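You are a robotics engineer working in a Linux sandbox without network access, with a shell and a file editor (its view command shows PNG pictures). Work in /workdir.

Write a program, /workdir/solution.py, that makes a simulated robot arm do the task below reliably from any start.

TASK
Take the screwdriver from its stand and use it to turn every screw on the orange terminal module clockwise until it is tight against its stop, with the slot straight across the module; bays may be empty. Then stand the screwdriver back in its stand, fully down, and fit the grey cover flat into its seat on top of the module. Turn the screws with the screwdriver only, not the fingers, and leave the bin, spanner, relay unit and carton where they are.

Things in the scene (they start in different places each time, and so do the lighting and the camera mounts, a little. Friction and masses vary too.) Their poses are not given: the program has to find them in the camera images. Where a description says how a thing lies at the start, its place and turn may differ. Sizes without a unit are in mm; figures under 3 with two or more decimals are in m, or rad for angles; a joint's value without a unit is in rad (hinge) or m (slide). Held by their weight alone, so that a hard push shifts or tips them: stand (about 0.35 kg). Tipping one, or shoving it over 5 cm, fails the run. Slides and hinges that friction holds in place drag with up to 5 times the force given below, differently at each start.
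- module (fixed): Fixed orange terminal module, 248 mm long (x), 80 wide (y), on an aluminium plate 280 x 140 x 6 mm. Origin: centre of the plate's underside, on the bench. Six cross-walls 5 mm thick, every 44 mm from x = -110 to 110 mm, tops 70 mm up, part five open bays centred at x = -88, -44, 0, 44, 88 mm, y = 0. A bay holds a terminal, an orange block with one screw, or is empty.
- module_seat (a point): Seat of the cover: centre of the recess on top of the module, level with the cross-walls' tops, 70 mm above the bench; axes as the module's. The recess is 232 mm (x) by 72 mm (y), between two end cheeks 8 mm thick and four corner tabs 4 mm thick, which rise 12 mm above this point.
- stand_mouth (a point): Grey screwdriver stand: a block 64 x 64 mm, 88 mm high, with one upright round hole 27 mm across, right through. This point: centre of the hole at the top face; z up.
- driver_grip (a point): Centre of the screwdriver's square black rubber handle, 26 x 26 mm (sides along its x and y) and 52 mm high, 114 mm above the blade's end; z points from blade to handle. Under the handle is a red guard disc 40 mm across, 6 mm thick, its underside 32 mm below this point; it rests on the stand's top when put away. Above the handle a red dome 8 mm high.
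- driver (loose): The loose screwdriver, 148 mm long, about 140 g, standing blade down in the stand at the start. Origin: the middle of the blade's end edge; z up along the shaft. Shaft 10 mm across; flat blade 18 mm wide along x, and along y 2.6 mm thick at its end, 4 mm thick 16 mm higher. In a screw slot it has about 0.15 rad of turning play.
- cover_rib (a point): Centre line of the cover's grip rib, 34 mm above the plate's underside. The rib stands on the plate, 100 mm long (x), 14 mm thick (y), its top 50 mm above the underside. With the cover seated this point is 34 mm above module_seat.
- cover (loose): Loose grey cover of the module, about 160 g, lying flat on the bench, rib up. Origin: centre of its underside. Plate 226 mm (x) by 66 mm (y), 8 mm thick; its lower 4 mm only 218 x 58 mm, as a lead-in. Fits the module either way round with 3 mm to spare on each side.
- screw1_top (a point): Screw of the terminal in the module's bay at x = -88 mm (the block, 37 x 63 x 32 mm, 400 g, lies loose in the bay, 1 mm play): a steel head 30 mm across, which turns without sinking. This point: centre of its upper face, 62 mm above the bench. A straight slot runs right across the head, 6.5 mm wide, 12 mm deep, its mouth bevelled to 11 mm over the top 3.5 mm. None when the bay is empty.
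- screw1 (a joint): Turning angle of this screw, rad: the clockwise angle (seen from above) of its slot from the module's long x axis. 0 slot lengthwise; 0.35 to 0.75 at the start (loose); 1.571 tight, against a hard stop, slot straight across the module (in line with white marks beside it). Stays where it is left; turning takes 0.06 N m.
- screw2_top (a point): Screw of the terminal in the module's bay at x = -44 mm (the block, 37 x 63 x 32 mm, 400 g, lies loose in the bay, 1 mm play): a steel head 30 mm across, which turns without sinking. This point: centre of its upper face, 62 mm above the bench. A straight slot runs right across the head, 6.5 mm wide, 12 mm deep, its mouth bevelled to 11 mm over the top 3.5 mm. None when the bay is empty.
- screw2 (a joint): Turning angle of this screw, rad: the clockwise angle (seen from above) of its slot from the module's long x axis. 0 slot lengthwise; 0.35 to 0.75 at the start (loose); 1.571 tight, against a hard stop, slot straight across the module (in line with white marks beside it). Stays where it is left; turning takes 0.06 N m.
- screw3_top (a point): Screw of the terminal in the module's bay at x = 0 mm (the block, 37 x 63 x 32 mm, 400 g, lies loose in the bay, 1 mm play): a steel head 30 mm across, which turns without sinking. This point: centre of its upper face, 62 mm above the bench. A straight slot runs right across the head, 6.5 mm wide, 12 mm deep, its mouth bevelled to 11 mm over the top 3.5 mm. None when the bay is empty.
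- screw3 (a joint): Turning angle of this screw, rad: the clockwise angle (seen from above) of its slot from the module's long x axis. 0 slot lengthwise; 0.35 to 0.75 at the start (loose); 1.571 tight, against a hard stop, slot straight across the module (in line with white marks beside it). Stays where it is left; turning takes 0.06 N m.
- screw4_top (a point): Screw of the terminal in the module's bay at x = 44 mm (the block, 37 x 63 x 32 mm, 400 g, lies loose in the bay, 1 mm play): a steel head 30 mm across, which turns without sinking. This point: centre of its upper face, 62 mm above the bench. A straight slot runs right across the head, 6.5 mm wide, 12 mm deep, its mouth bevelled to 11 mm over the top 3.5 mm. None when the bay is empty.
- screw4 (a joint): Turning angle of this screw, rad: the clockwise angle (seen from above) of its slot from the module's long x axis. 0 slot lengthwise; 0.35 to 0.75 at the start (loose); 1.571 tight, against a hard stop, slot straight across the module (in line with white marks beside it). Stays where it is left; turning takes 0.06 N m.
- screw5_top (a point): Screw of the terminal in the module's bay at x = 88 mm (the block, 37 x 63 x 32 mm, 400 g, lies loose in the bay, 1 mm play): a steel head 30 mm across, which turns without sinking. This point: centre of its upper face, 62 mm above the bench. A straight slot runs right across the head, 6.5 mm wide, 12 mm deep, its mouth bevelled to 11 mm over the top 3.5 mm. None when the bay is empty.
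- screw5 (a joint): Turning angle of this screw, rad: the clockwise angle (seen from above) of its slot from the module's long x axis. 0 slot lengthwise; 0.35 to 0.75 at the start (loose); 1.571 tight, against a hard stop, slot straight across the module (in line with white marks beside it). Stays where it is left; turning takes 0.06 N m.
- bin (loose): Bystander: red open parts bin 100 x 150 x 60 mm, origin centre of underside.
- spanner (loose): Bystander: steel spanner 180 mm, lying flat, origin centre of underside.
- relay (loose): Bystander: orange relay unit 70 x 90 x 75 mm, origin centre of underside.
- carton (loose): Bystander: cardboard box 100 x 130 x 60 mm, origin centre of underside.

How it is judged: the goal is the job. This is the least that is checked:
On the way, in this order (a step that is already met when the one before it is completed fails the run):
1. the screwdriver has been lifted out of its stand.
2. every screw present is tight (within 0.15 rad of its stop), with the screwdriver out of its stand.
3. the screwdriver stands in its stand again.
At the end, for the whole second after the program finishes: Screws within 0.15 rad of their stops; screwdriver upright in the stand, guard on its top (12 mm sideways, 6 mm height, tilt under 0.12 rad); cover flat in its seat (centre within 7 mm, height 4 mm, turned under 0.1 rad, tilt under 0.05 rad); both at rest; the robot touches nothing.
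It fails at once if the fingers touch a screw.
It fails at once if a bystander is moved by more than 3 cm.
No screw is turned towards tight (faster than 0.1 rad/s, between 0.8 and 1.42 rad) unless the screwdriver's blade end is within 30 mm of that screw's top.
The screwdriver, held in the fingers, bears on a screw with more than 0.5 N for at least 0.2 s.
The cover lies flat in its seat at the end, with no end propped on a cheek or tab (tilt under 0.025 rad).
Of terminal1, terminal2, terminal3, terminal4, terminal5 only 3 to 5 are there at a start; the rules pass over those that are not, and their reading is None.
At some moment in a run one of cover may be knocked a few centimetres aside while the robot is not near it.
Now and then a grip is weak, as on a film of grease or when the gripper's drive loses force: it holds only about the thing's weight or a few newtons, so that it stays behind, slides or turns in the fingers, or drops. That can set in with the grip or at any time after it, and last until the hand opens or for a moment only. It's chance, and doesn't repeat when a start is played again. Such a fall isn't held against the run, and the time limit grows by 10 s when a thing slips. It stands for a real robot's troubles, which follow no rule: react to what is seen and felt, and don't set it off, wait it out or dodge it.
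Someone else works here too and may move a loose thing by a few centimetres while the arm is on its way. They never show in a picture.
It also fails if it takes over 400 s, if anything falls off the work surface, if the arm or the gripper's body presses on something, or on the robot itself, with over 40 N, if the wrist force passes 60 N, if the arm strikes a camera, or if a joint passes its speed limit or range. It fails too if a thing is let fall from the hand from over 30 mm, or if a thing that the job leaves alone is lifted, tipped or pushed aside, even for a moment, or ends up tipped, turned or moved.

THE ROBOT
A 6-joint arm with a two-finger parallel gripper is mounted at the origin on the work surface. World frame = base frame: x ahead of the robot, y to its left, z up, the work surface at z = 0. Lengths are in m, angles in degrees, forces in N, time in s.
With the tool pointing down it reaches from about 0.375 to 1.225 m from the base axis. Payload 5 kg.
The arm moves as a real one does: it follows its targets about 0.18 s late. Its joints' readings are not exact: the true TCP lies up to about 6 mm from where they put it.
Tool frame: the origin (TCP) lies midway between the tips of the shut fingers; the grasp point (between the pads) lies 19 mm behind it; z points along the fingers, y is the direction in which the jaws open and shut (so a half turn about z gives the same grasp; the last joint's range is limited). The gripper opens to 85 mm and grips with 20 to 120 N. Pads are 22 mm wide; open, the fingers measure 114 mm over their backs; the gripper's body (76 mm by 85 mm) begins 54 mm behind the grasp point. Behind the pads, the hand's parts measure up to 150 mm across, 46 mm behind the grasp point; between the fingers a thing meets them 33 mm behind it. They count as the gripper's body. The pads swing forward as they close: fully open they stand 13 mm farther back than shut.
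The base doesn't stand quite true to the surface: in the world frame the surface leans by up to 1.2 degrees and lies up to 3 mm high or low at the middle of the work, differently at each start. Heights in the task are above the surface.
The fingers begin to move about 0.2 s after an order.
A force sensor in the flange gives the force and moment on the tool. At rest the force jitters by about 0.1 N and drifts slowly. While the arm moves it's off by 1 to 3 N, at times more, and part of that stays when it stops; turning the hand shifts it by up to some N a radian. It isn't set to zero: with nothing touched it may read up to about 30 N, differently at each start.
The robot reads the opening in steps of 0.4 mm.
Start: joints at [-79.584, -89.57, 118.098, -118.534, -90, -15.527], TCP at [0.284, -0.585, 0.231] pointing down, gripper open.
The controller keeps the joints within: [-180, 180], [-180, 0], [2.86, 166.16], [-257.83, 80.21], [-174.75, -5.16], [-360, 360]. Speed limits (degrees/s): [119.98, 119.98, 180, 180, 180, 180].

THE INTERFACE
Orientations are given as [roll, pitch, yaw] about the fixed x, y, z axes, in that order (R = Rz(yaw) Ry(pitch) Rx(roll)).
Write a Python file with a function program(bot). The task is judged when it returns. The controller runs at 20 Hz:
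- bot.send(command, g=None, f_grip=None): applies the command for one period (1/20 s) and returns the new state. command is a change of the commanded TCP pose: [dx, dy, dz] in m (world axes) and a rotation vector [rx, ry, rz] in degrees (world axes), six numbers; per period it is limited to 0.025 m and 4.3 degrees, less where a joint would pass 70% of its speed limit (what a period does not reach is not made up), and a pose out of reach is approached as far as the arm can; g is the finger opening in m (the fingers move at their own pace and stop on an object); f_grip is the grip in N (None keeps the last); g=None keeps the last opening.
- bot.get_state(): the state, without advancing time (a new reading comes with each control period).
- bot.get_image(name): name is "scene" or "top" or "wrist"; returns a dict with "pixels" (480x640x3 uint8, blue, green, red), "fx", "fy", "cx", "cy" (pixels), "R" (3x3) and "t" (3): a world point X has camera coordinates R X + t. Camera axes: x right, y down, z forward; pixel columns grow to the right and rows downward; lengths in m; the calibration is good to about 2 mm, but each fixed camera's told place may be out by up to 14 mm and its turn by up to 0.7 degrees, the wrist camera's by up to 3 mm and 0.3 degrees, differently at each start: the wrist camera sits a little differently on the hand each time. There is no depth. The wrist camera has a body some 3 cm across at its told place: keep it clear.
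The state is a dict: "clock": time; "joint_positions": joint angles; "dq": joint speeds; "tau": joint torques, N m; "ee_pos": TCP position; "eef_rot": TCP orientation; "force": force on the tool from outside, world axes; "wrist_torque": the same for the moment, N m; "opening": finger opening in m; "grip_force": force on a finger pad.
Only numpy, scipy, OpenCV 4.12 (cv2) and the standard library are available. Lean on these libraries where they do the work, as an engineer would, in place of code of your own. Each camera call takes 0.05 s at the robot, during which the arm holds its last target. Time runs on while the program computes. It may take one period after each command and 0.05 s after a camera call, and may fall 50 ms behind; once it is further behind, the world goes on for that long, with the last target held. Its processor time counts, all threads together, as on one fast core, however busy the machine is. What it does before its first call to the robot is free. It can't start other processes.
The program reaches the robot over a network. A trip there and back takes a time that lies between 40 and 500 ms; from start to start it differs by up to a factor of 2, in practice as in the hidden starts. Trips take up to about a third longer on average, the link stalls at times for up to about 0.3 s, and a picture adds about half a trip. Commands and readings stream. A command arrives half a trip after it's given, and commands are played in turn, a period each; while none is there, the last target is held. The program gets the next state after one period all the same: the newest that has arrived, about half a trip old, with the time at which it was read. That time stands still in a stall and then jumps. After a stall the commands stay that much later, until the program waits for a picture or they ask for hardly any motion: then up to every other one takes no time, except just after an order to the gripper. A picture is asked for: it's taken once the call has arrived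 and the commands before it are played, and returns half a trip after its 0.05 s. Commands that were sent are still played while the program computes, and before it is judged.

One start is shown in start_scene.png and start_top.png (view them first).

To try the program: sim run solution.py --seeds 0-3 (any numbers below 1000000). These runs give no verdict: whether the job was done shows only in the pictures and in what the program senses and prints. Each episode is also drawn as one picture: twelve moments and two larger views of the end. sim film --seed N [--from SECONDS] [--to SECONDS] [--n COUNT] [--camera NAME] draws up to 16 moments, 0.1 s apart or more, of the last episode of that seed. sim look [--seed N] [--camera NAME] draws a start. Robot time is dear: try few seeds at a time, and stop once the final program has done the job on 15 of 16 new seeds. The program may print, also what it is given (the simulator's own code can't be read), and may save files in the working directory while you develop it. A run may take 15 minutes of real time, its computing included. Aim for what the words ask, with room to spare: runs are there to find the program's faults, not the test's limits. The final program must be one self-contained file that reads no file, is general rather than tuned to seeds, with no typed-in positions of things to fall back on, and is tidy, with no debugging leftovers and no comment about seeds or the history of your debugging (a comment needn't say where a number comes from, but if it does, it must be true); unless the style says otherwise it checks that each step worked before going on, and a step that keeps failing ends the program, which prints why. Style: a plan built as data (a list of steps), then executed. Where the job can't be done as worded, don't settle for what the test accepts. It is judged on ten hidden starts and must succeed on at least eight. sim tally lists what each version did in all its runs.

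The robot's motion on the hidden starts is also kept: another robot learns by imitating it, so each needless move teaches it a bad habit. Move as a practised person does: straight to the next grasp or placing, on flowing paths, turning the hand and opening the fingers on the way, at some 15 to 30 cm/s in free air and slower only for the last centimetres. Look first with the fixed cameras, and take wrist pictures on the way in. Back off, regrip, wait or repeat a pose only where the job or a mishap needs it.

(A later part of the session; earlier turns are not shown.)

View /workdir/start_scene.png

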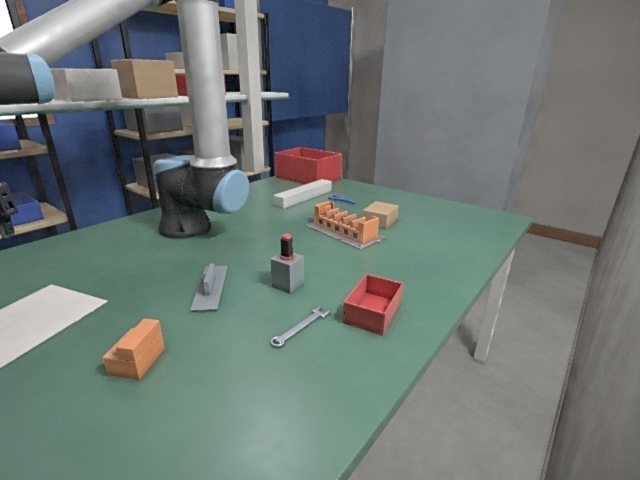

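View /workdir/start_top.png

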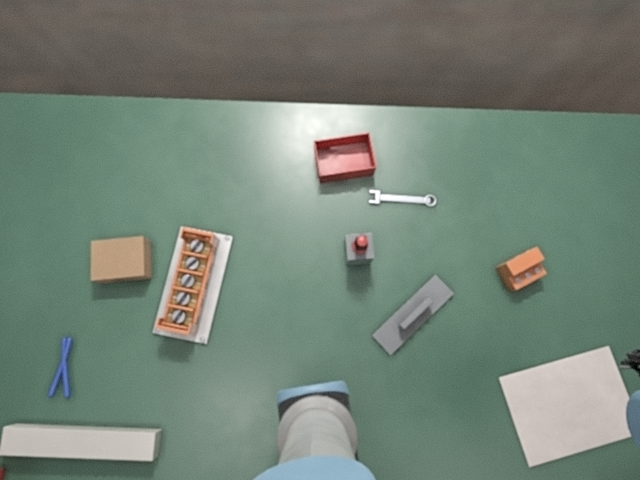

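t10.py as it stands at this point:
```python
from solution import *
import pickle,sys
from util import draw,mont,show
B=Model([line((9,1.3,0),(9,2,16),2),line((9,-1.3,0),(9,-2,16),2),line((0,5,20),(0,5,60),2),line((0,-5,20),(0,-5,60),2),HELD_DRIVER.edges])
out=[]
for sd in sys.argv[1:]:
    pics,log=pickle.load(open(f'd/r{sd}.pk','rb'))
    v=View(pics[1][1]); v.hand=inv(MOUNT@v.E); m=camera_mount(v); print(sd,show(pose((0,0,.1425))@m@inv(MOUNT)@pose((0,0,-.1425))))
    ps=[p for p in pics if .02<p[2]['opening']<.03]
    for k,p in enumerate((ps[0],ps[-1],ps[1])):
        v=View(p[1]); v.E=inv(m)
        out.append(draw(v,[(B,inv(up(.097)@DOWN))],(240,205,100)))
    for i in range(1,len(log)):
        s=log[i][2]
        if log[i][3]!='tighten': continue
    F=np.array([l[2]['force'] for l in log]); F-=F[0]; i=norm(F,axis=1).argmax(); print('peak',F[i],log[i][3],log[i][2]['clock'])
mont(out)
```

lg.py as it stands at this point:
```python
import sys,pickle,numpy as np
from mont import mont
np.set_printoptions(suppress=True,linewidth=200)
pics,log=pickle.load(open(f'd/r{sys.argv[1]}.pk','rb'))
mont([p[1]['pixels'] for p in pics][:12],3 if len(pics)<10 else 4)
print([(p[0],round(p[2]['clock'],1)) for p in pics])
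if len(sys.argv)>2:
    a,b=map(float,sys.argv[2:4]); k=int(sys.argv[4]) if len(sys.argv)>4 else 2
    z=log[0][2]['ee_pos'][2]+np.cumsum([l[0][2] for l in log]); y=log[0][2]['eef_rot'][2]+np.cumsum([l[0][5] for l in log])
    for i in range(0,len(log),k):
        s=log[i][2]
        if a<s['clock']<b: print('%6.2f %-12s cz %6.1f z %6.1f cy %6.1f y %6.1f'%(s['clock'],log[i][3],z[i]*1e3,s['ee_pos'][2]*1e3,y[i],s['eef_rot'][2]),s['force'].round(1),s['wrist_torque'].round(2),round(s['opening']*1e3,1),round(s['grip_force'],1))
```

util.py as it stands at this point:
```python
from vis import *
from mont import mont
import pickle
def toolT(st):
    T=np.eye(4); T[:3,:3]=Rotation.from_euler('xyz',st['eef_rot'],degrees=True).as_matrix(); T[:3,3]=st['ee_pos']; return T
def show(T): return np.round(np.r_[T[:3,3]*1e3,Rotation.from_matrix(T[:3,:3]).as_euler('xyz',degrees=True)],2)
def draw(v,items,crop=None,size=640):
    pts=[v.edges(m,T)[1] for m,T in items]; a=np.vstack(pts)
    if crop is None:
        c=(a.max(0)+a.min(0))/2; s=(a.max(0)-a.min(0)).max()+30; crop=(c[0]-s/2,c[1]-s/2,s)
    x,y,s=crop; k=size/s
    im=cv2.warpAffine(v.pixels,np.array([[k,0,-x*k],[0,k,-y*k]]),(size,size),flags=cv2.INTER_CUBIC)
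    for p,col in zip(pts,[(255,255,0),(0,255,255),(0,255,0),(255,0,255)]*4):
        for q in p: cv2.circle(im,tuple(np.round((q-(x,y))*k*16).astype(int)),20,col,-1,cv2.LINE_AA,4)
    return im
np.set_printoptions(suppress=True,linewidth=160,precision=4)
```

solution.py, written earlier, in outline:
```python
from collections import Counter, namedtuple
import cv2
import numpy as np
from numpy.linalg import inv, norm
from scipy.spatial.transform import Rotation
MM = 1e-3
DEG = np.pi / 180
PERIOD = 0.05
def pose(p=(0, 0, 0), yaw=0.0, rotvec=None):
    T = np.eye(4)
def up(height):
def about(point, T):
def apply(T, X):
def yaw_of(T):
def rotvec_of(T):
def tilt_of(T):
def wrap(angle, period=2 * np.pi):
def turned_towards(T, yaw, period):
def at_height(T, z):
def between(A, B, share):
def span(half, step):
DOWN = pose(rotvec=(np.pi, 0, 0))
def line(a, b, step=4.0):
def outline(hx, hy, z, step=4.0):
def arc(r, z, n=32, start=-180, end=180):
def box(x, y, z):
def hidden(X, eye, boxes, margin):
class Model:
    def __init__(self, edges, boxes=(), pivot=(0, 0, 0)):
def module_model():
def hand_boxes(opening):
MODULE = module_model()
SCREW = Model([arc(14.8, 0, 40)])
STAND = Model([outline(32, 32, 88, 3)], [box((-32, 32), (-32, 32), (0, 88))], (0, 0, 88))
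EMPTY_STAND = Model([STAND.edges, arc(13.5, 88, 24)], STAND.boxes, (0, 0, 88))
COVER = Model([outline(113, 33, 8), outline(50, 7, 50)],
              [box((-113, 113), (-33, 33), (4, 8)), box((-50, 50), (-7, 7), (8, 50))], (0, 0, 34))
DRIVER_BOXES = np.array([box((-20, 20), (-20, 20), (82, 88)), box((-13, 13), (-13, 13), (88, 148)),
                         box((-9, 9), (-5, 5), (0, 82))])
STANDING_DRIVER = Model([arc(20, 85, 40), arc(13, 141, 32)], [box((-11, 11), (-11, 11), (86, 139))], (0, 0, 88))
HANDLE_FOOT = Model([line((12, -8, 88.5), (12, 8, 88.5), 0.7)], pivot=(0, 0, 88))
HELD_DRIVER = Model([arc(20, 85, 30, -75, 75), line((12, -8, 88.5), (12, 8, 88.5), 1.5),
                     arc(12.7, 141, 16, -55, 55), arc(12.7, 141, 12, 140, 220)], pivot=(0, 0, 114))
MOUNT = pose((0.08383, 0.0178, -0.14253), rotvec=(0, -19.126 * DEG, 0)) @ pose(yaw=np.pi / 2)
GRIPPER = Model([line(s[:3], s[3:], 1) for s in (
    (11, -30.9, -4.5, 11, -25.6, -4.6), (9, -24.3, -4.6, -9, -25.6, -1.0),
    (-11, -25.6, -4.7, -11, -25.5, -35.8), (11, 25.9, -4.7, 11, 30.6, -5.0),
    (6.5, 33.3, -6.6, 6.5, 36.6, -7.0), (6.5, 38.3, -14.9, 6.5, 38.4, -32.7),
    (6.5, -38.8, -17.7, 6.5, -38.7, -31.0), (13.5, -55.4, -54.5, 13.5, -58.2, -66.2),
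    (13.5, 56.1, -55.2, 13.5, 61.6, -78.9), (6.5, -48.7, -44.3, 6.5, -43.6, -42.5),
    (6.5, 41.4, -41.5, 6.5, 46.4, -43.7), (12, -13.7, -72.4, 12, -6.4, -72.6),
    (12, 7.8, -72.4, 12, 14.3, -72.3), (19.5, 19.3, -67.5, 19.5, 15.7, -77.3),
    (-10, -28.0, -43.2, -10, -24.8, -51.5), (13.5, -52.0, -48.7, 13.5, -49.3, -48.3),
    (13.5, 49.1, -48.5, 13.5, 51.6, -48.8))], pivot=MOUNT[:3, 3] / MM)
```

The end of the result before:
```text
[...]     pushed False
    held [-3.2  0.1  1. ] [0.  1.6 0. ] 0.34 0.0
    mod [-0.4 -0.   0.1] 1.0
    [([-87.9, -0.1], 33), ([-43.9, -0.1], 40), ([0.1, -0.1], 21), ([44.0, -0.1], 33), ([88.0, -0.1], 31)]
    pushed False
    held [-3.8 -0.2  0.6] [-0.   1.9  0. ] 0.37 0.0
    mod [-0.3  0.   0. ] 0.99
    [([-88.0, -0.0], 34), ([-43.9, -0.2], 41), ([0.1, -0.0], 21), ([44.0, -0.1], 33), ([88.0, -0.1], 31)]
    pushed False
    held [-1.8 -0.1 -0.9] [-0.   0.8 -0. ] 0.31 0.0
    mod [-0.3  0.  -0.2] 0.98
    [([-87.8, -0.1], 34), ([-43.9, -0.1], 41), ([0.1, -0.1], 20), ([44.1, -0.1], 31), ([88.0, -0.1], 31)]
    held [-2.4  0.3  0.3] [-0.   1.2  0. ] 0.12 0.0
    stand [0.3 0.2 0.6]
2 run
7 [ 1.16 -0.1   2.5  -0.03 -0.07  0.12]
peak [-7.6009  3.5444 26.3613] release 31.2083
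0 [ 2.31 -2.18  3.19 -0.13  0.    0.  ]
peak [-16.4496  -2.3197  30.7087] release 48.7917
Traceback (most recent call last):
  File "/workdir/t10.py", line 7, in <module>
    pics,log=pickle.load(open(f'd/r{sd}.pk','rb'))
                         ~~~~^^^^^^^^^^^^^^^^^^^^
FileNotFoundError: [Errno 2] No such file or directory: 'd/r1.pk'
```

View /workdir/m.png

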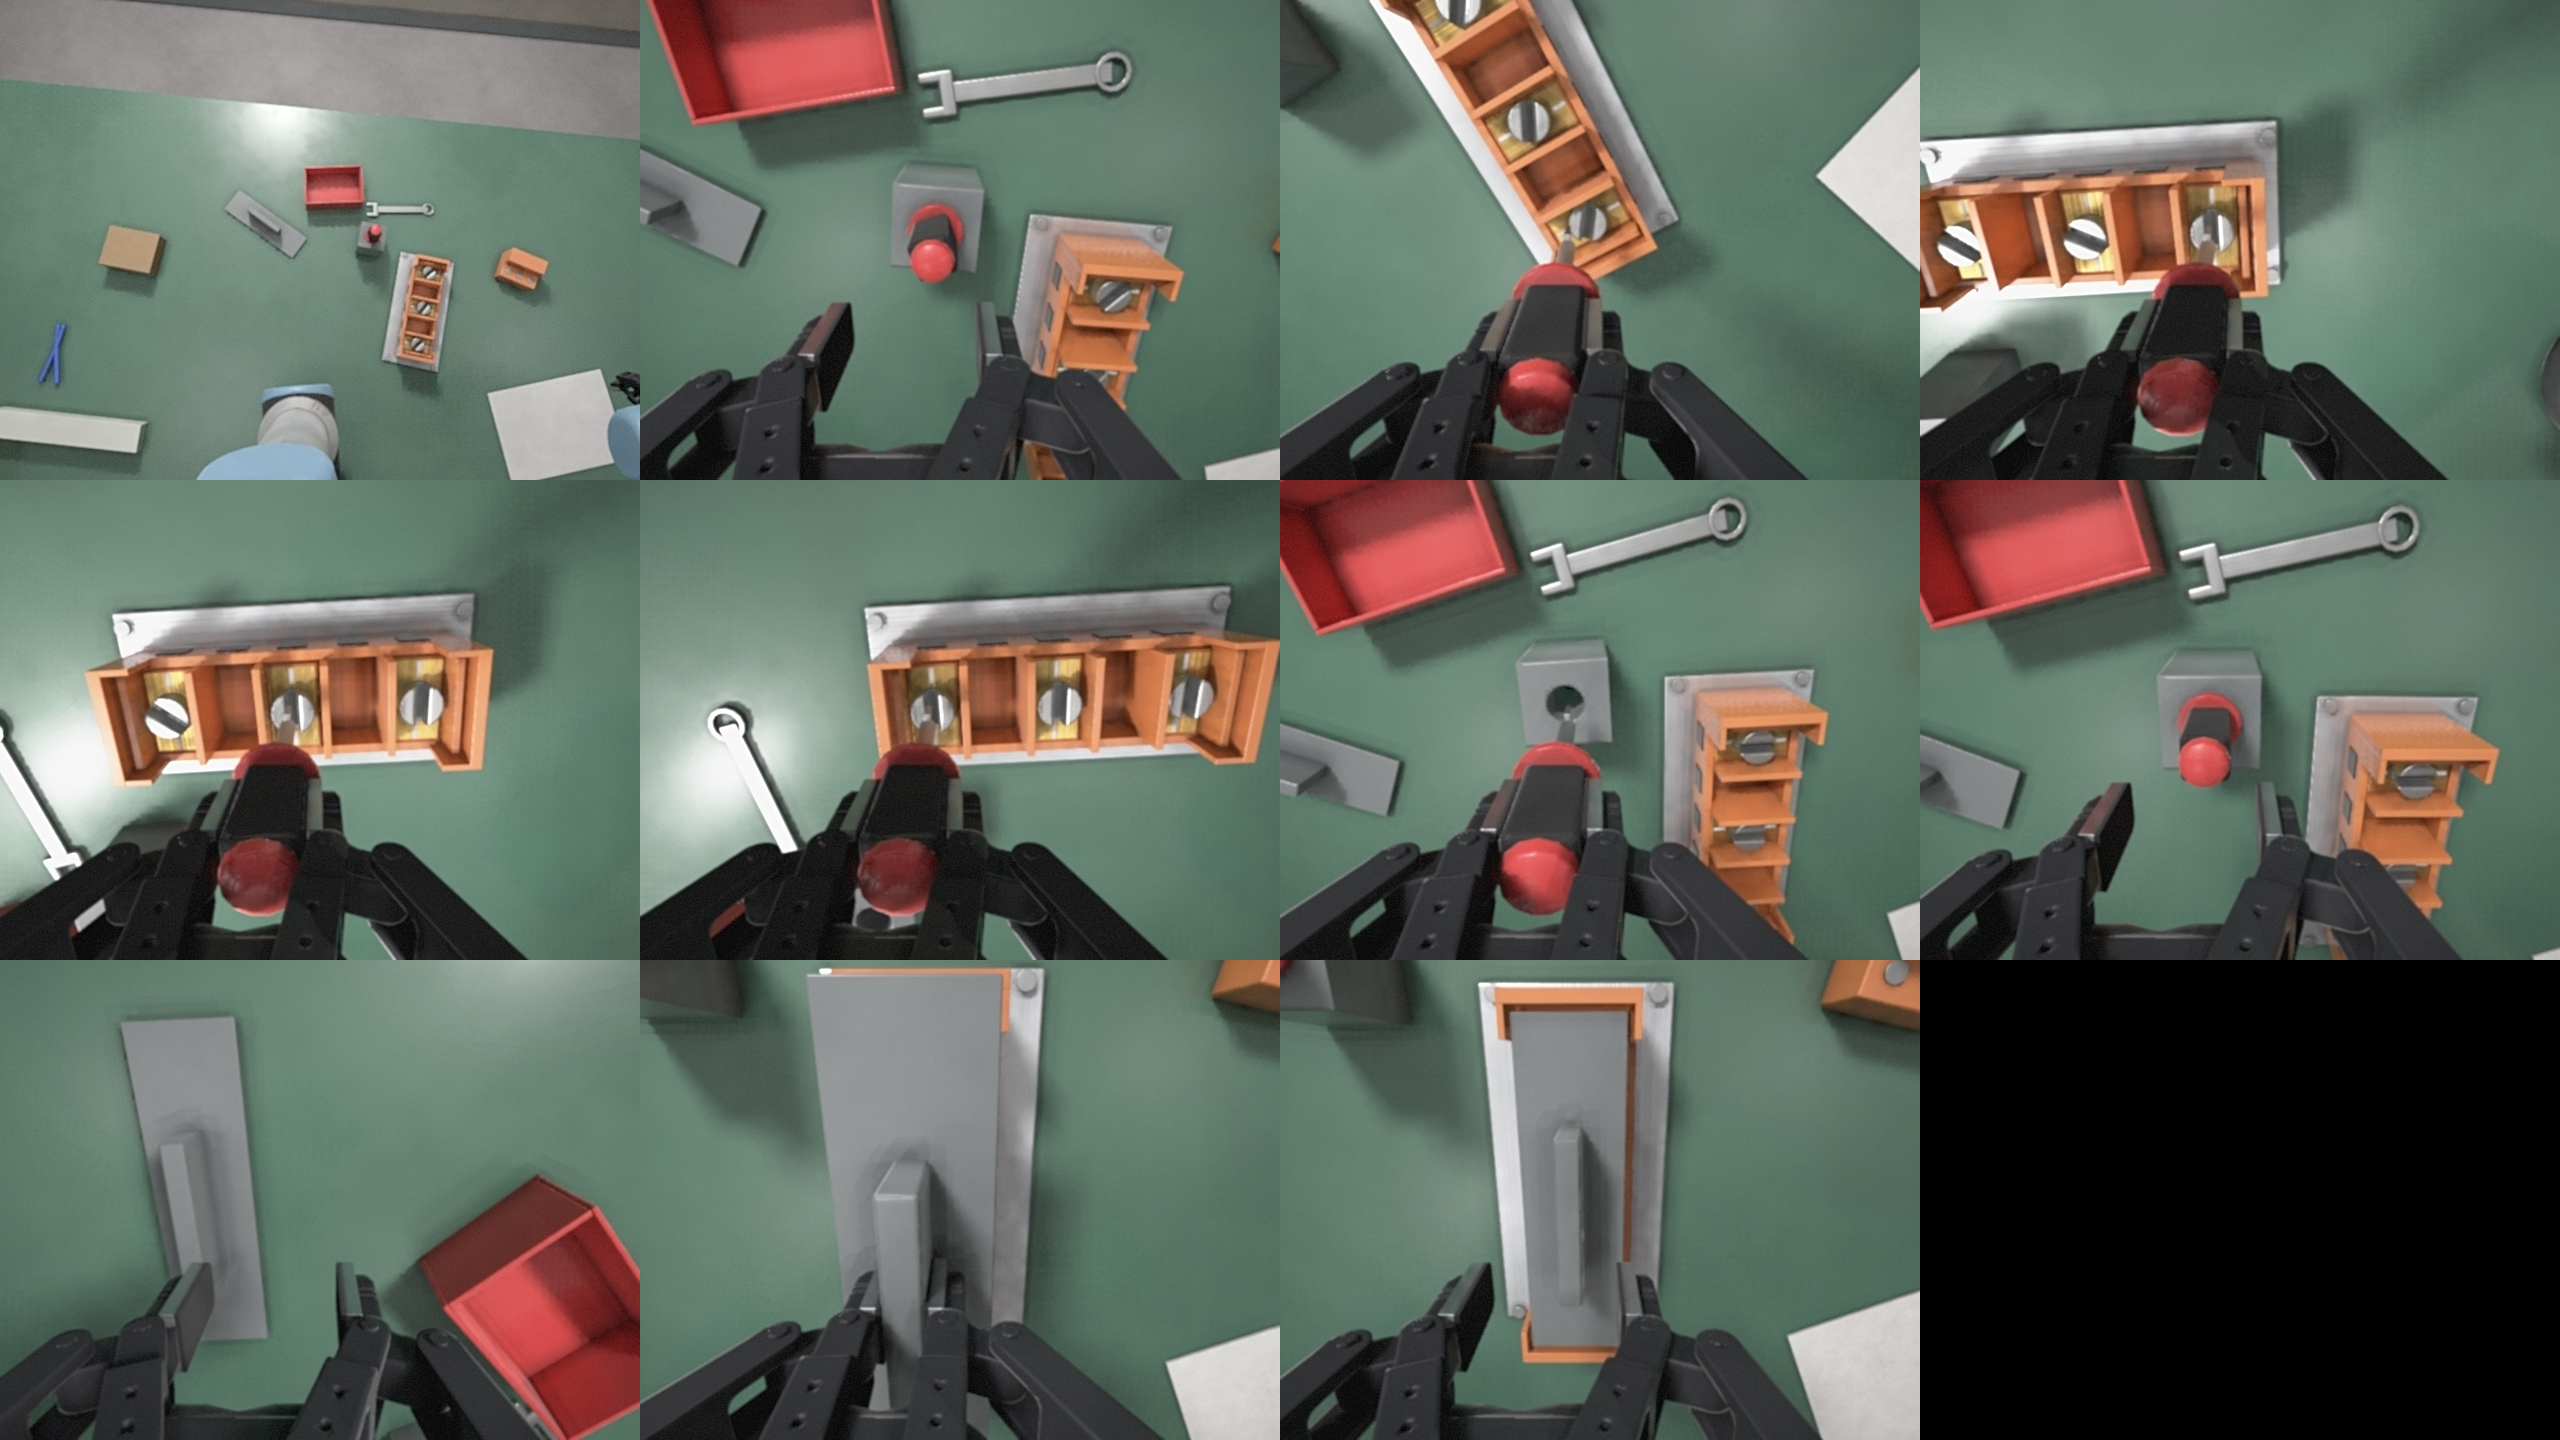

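```bash
cd /workdir; python3 t10.py 7 0 >/dev/null; cp m.png m2.png; python3 lg.py 0 9 16 2; sim film --seed 1 --from 3.5 --to 7 --n 12
```

View /workdir/m2.png

```text
[('top:program', 0.4), ('wrist:take_driver', 4.0), ('wrist:go_to_module', 8.5), ('wrist:tighten', 15.1), ('wrist:tighten', 22.5), ('wrist:tighten', 29.6), ('wrist:tighten', 36.5), ('wrist:tighten', 43.8), ('wrist:stow_driver', 46.5), ('wrist:stow_driver', 50.1), ('wrist:take_cover', 52.4), ('wrist:fit_cover', 58.5), ('wrist:fit_cover', 61.9)]
  9.07 tighten      cz  168.4 z  205.2 cy  -39.5 y  -43.2 [ -0.8   4.6 -10.3] [0.13 0.11 0.04] 25.5 39.2
  9.18 tighten      cz  163.6 z  204.0 cy  -39.5 y  -43.0 [-0.5  5.5 -9.1] [0.18 0.09 0.04] 25.5 39.2
  9.28 tighten      cz  160.3 z  199.2 cy  -39.5 y  -42.4 [-0.5  5.9 -8. ] [0.17 0.08 0.05] 25.5 39.2
  9.36 tighten      cz  158.4 z  191.7 cy  -39.5 y  -41.5 [ 0.   6.7 -9.9] [0.14 0.08 0.05] 25.5 39.2
  9.45 tighten      cz  157.0 z  182.6 cy  -39.5 y  -40.6 [-0.9  5.3 -9.3] [0.08 0.12 0.04] 25.5 39.2
  9.58 tighten      cz  155.6 z  172.0 cy  -39.5 y  -39.8 [-1.4  5.2 -9.7] [0.07 0.14 0.06] 25.5 39.2
  9.66 tighten      cz  154.2 z  167.6 cy  -39.5 y  -39.7 [-0.9  3.8 -9.5] [0.06 0.12 0.04] 25.5 39.2
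  9.78 tighten      cz  152.8 z  162.6 cy  -39.5 y  -39.5 [ -1.4   4.9 -10. ] [0.07 0.11 0.04] 25.5 39.2
  9.87 tighten      cz  151.4 z  160.0 cy  -39.5 y  -39.5 [ -1.5   5.3 -10. ] [0.1  0.11 0.05] 25.5 39.2
  9.98 tighten      cz  150.2 z  157.8 cy  -39.5 y  -39.5 [-1.9  4.8 -9.7] [0.06 0.11 0.04] 25.5 39.2
 10.08 tighten      cz  149.5 z  156.2 cy  -39.5 y  -39.5 [-1.2  6.2 -9.8] [0.11 0.12 0.06] 25.5 39.2
 10.18 tighten      cz  149.4 z  154.8 cy  -39.5 y  -39.5 [-0.8  5.7 -9.9] [0.09 0.09 0.05] 25.5 39.2
 10.27 tighten      cz  149.4 z  153.6 cy  -41.4 y  -39.5 [ -1.4   4.9 -10.2] [0.05 0.11 0.04] 25.5 39.2
 10.38 tighten      cz  149.4 z  152.1 cy  -47.0 y  -39.5 [-1.3  5.  -9.5] [0.05 0.14 0.05] 25.5 39.2
 10.47 tighten      cz  149.4 z  150.8 cy  -53.0 y  -39.5 [-1.   5.5 -9.7] [0.02 0.17 0.06] 25.5 39.2
 10.58 tighten      cz  149.4 z  149.9 cy  -59.0 y  -39.5 [-1.5  5.2 -9.7] [-0.01  0.2   0.06] 25.5 39.2
 10.68 tighten      cz  149.4 z  149.5 cy  -65.0 y  -39.7 [-0.9  5.  -9.1] [-0.07  0.22  0.06] 25.5 39.2
 10.73 tighten      cz  149.4 z  149.4 cy  -71.0 y  -40.2 [-1.8  4.3 -9.5] [-0.17  0.34  0.07] 25.5 39.2
 10.87 tighten      cz  149.4 z  149.2 cy  -77.0 y  -44.5 [-2.4  4.1 -9.6] [-0.16  0.39  0.07] 25.5 39.2
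 10.98 tighten      cz  149.4 z  149.2 cy  -83.0 y  -50.5 [ -0.2   3.8 -10.1] [-0.34  0.55  0.07] 25.5 39.2
 11.08 tighten      cz  149.4 z  149.2 cy  -89.0 y  -56.2 [ -1.1   2.8 -10.4] [-0.61  0.96  0.23] 25.5 39.3
 11.16 tighten      cz  149.4 z  149.1 cy  -95.0 y  -60.7 [-3.4  3.6 -7.9] [-0.96  1.74  0.36] 25.5 39.6
 11.24 tighten      cz  149.4 z  149.1 cy -101.0 y  -65.6 [-2.1  3.2 -7. ] [-0.81  1.77  0.36] 25.5 39.6
 11.37 tighten      cz  149.4 z  149.1 cy -107.0 y  -73.1 [-1.3  2.4 -6.1] [-0.54  1.82  0.35] 25.5 39.6
 11.46 tighten      cz  149.4 z  149.1 cy -111.4 y  -78.6 [ 1.1  2.6 -7.3] [-0.34  1.83  0.35] 25.5 39.6
 11.57 tighten      cz  149.4 z  149.1 cy -112.7 y  -84.8 [ 0.5  3.9 -6.9] [-0.11  1.85  0.37] 25.5 39.6
 11.68 tighten      cz  149.4 z  149.1 cy -113.7 y  -91.7 [ 2.2  2.5 -5. ] [0.13 1.8  0.36] 25.5 39.6
 11.77 tighten      cz  149.4 z  149.1 cy -114.7 y  -96.6 [ 2.1  2.8 -6.5] [0.32 1.8  0.36] 25.5 39.6
 11.88 tighten      cz  149.4 z  149.1 cy -115.7 y -103.0 [ 3.   2.4 -6.8] [0.52 1.69 0.36] 25.5 39.6
 11.97 tighten      cz  149.4 z  149.1 cy -116.7 y -108.0 [ 4.   2.1 -7.2] [0.67 1.65 0.35] 25.5 39.5
 12.07 tighten      cz  149.4 z  149.1 cy -117.7 y -111.0 [ 4.7  3.5 -7. ] [0.77 1.59 0.36] 25.5 39.5
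 12.18 tighten      cz  149.4 z  149.1 cy -118.7 y -112.8 [ 4.6  3.1 -7.4] [0.83 1.57 0.37] 25.5 39.5
 12.27 tighten      cz  149.4 z  149.1 cy -119.7 y -113.9 [ 3.5  3.2 -7.3] [0.86 1.57 0.35] 25.5 39.5
 12.38 tighten      cz  149.4 z  149.1 cy -120.7 y -115.1 [ 3.9  3.3 -6.6] [0.88 1.53 0.35] 25.5 39.5
 12.48 tighten      cz  149.4 z  149.1 cy -121.7 y -116.1 [ 5.5  3.2 -6.6] [0.92 1.46 0.36] 25.5 39.5
 12.58 tighten      cz  149.4 z  149.1 cy -122.7 y -117.1 [ 5.7  3.3 -7.2] [0.97 1.44 0.37] 25.5 39.5
 12.66 tighten      cz  149.4 z  149.1 cy -123.7 y -117.9 [ 5.7  2.7 -6.7] [0.96 1.48 0.37] 25.5 39.5
 12.76 tighten      cz  149.4 z  149.1 cy -124.7 y -118.8 [ 5.2  3.  -6.6] [1.01 1.46 0.38] 25.5 39.5
 12.88 tighten      cz  149.4 z  149.1 cy -125.7 y -120.1 [ 5.2  2.6 -6.8] [1.02 1.43 0.37] 25.5 39.5
 12.98 tighten      cz  149.4 z  149.1 cy -126.7 y -121.1 [ 5.7  1.6 -6.8] [1.04 1.4  0.36] 25.5 39.5
 13.07 tighten      cz  149.4 z  149.1 cy -127.4 y -121.9 [ 6.2  2.6 -6.7] [1.07 1.48 0.37] 25.5 39.5
 13.18 tighten      cz  149.4 z  149.1 cy -127.5 y -123.1 [ 4.8  2.5 -6.3] [1.09 1.64 0.4 ] 25.5 39.6
 13.28 tighten      cz  149.4 z  149.1 cy -127.5 y -124.0 [ 4.4  1.2 -7.5] [0.98 1.71 0.43] 25.5 39.6
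 13.38 tighten      cz  149.4 z  149.1 cy -127.5 y -125.1 [ 4.6  1.4 -6.9] [0.93 1.7  0.49] 25.5 39.7
 13.48 tighten      cz  149.4 z  149.1 cy -127.5 y -126.1 [ 3.5  2.1 -6.5] [0.95 1.73 0.56] 25.5 39.7
 13.58 tighten      cz  149.4 z  149.1 cy -127.5 y -126.9 [ 4.9  1.3 -6.5] [0.96 1.68 0.61] 25.5 39.7
 13.68 tighten      cz  149.4 z  149.1 cy -127.2 y -127.3 [ 5.2  0.6 -6.6] [0.78 1.68 0.59] 25.5 39.7
 13.77 tighten      cz  149.4 z  149.1 cy -123.4 y -127.4 [ 5.2  0.4 -6.5] [0.76 1.69 0.6 ] 25.5 39.7
 13.88 tighten      cz  149.4 z  149.1 cy -116.2 y -127.5 [ 5.3  0.4 -6.9] [0.76 1.69 0.6 ] 25.5 39.7
 13.95 tighten      cz  149.7 z  149.1 cy -109.0 y -127.5 [ 4.8  0.7 -6.5] [0.76 1.7  0.6 ] 25.5 39.7
 14.08 tighten      cz  153.4 z  149.1 cy -105.0 y -127.5 [ 4.9  0.6 -6.3] [0.76 1.7  0.59] 25.5 39.7
 14.18 tighten      cz  160.9 z  149.1 cy -104.5 y -126.7 [ 4.8  0.6 -5.7] [0.7  1.73 0.48] 25.5 39.7
 14.26 tighten      cz  168.9 z  149.1 cy -104.5 y -124.5 [ 4.6  0.2 -7.2] [0.48 1.73 0.32] 25.5 39.6
 14.38 tighten      cz  176.0 z  149.0 cy -104.5 y -117.7 [ 6.9 -1.4 -9.6] [-0.02  0.81  0.11] 25.5 39.3
 14.47 tighten      cz  179.2 z  149.7 cy -104.5 y -112.0 [  9.3   1.1 -10.2] [ 0.04 -0.21  0.06] 25.5 39.5
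 15.23 tighten      cz  179.4 z  179.1 cy -104.4 y -104.5 [  8.1   1.3 -10.3] [ 0.06 -0.2   0.05] 25.5 39.5
 15.34 tighten      cz  179.2 z  179.2 cy -102.4 y -104.5 [  7.8   1.7 -10.4] [ 0.05 -0.2   0.04] 25.5 39.5
 15.43 tighten      cz  178.9 z  179.2 cy  -96.9 y -104.5 [  8.2   1.5 -10.1] [ 0.05 -0.2   0.04] 25.5 39.5
 15.52 tighten      cz  178.3 z  179.3 cy  -89.5 y -104.5 [  7.7   1.3 -10.3] [ 0.05 -0.19  0.05] 25.5 39.5
 15.61 tighten      cz  177.8 z  179.3 cy  -82.0 y -104.5 [  7.7   1.4 -10.5] [ 0.05 -0.2   0.04] 25.5 39.5
 15.73 tighten      cz  177.3 z  179.2 cy  -74.5 y -104.2 [  9.    2.1 -10.2] [ 0.07 -0.2   0.05] 25.5 39.5
 15.82 tighten      cz  176.7 z  179.1 cy  -67.0 y -102.6 [  7.3   2.4 -10.7] [ 0.08 -0.12  0.04] 25.5 39.5
 15.93 tighten      cz  176.2 z  178.8 cy  -59.5 y  -98.5 [  8.2   4.  -12.1] [ 0.12 -0.15  0.06] 25.5 39.5
picture: /workdir/pics/part_0_1.png
```

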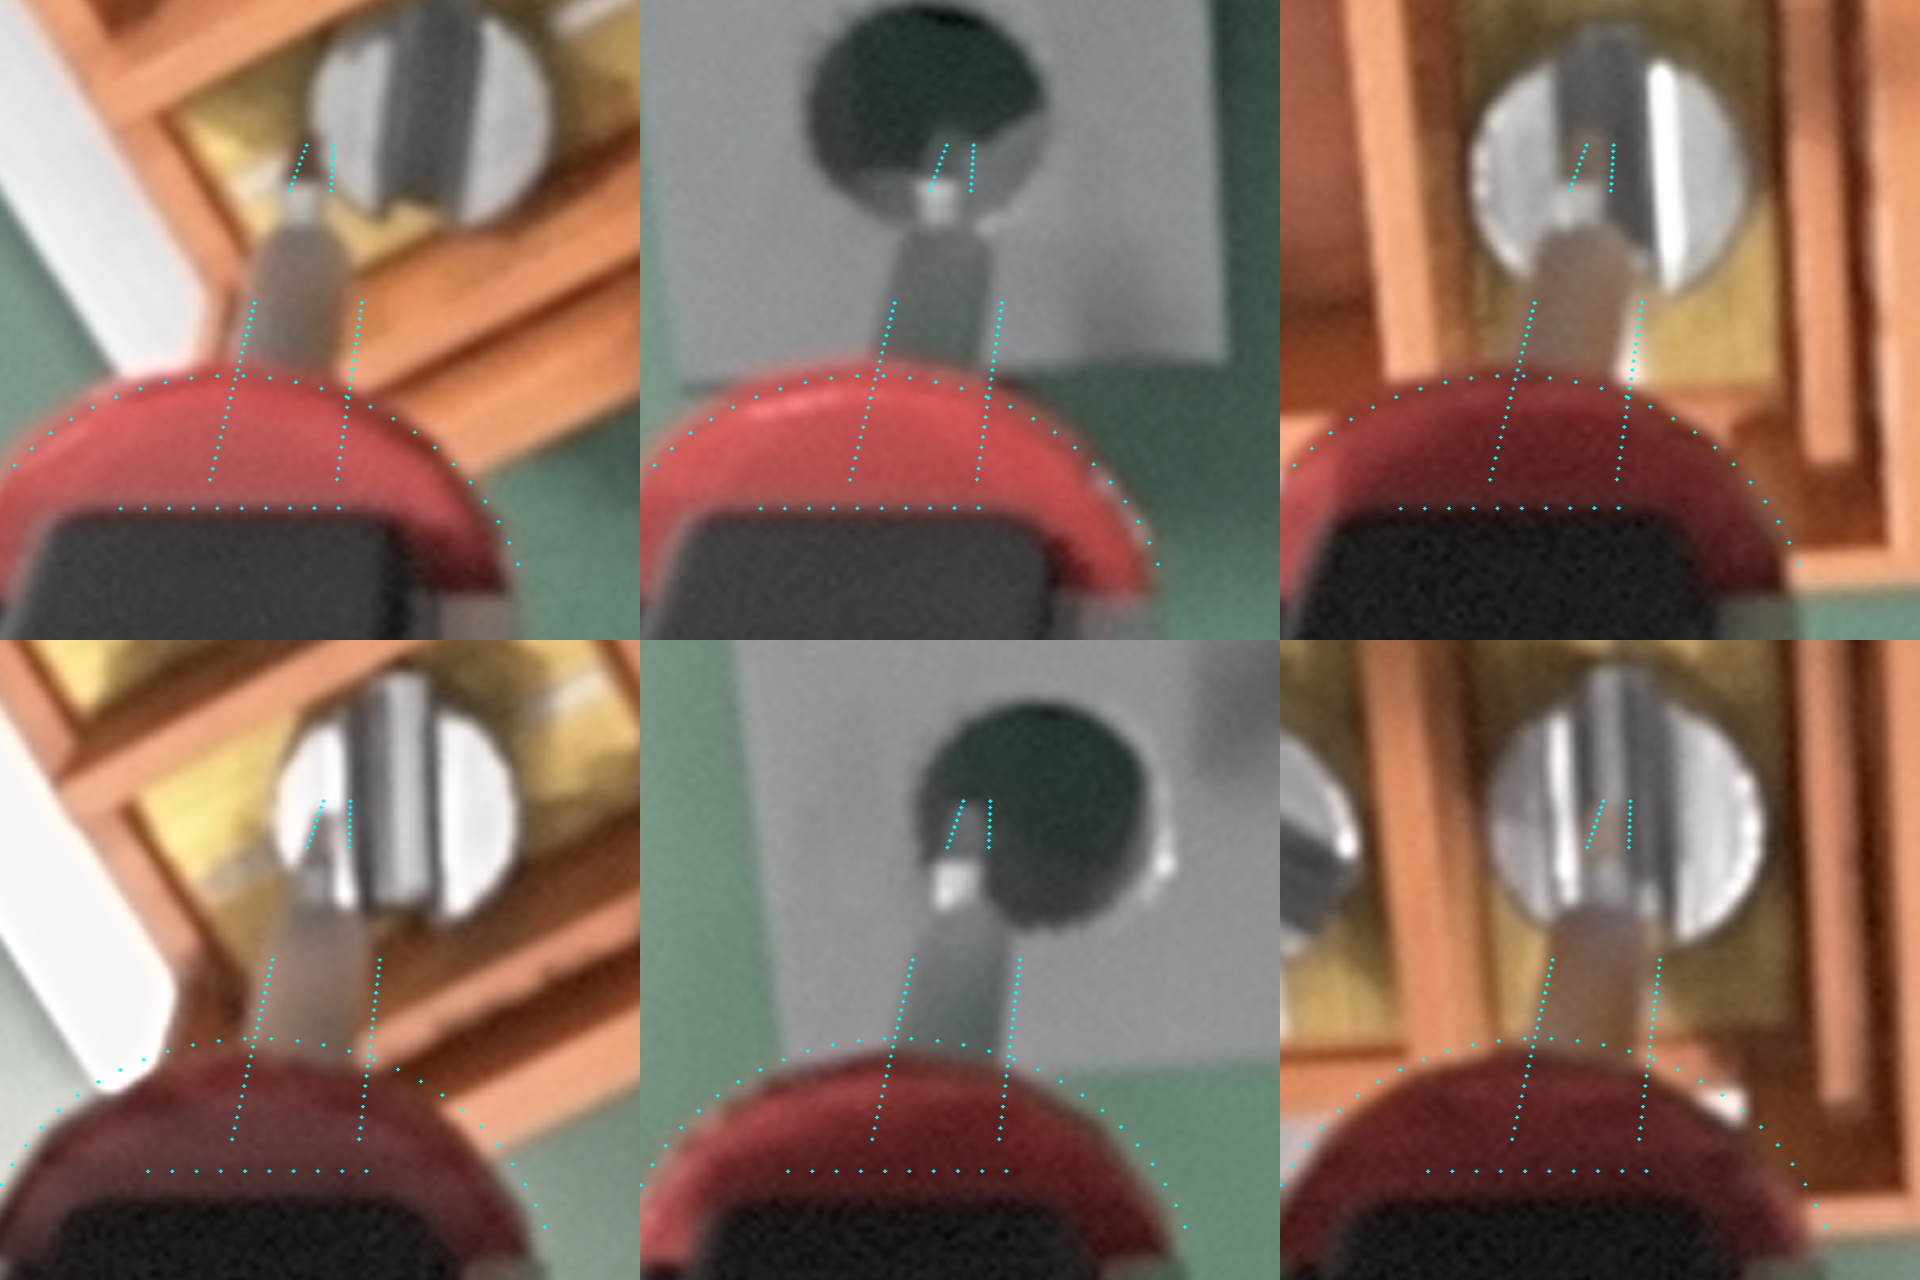

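View /workdir/pics/part_0_1.png

```bash
cd /workdir; cat > he.py <<'E'
from solution import *
import pickle,sys
from util import show
from scipy.optimize import least_squares
B=Model([line((0,5,18),(0,5,40),1),line((0,-5,18),(0,-5,40),1)])
for sd in sys.argv[1:]:
    pics,log=pickle.load(open(f'd/{sd}.pk','rb'))[:2]
    v=View(pics[1][1]); v.hand=inv(MOUNT@v.E); m=camera_mount(v)
    M=spot_module(View(pics[0][1])); obs=[]; bl=[]
    for p in pics[2:]:
        v=View(p[1]); H=inv(MOUNT@v.E); v.E=inv(H@m); D=H@inv(up(.097)@DOWN)
        if .02<p[2]['opening']<.03:
            T,q=v.fit(B,D,(.01,3,.01),(.01,.01,.01),(3,2,2))
            if q>.7: bl.append((inv(H)@T)[1,3]*1e3)
        if not any(k in p[0] for k in ('mod','tighten')): continue
        v.screens=[(H,hand_boxes(p[2]['opening'])),(D,DRIVER_BOXES)]
        T=find_module(v,M); x=np.clip(apply(inv(T),H[:3,3])[0],-.088,.088)
        obs.append((H,T,x))
    def f(e): return np.concatenate([ (apply(T,(x,0,.062))+H[:3,:2]@e[:2]-apply(obs[0][1]@pose((e[2],e[3],0),e[4]),(x,0,.062)))[:2]*1e3 for H,T,x in obs]+[[e[4]*100]])
    s=least_squares(f,np.zeros(5))
    print(sd,'mount',show(pose((0,0,.1425))@m@inv(MOUNT)@pose((0,0,-.1425))),'missing',(s.x[:2]*1e3).round(2),s.fun.std().round(2),'shaft y',np.round(np.median(bl),2),len(bl))
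E
python3 he.py r7 r0 p2_00 p2_01
```

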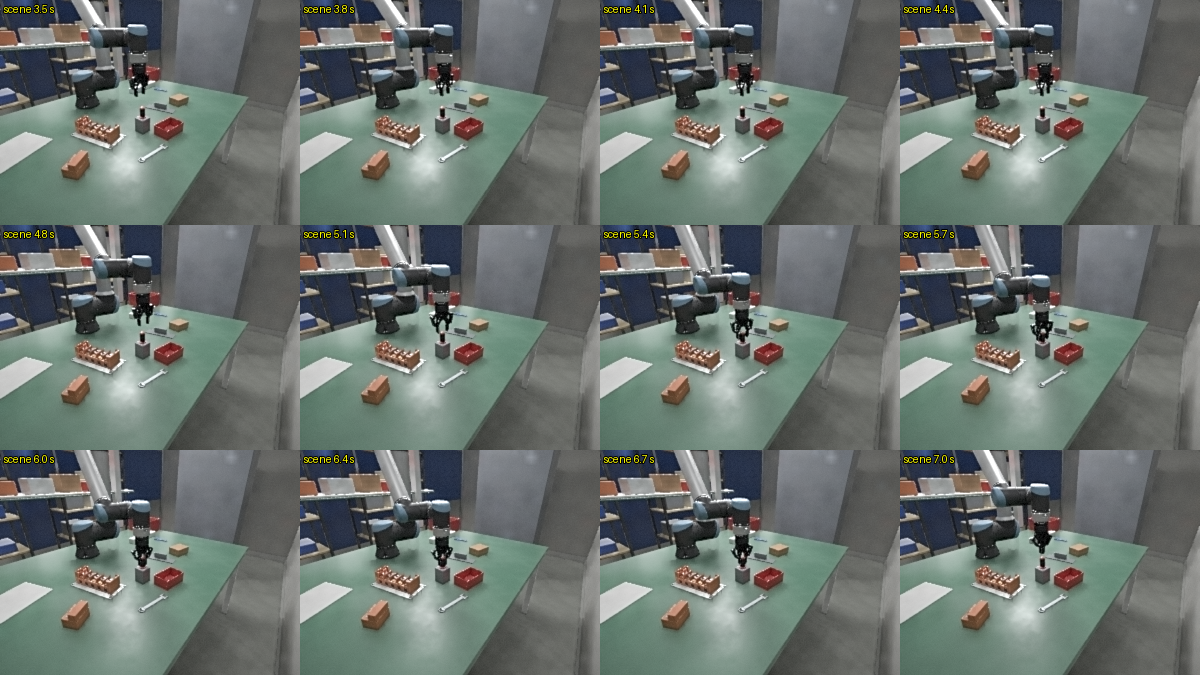

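```text
r7 mount [ 1.16 -0.1   2.5  -0.03 -0.07  0.12] missing [ 0.35 -0.2 ] 0.24 shaft y -1.26 4
r0 mount [ 2.31 -2.18  3.19 -0.13  0.    0.  ] missing [0.04 0.52] 0.1 shaft y -1.03 7
p2_00 mount [ 3.3  -1.06  1.53  0.1  -0.05 -0.1 ] missing [-0.04  0.09] 0.1 shaft y -1.11 4
p2_01 mount [ 1.18 -0.06  2.46 -0.02 -0.07  0.13] missing [0.53 0.1 ] 0.21 shaft y -0.99 3
```

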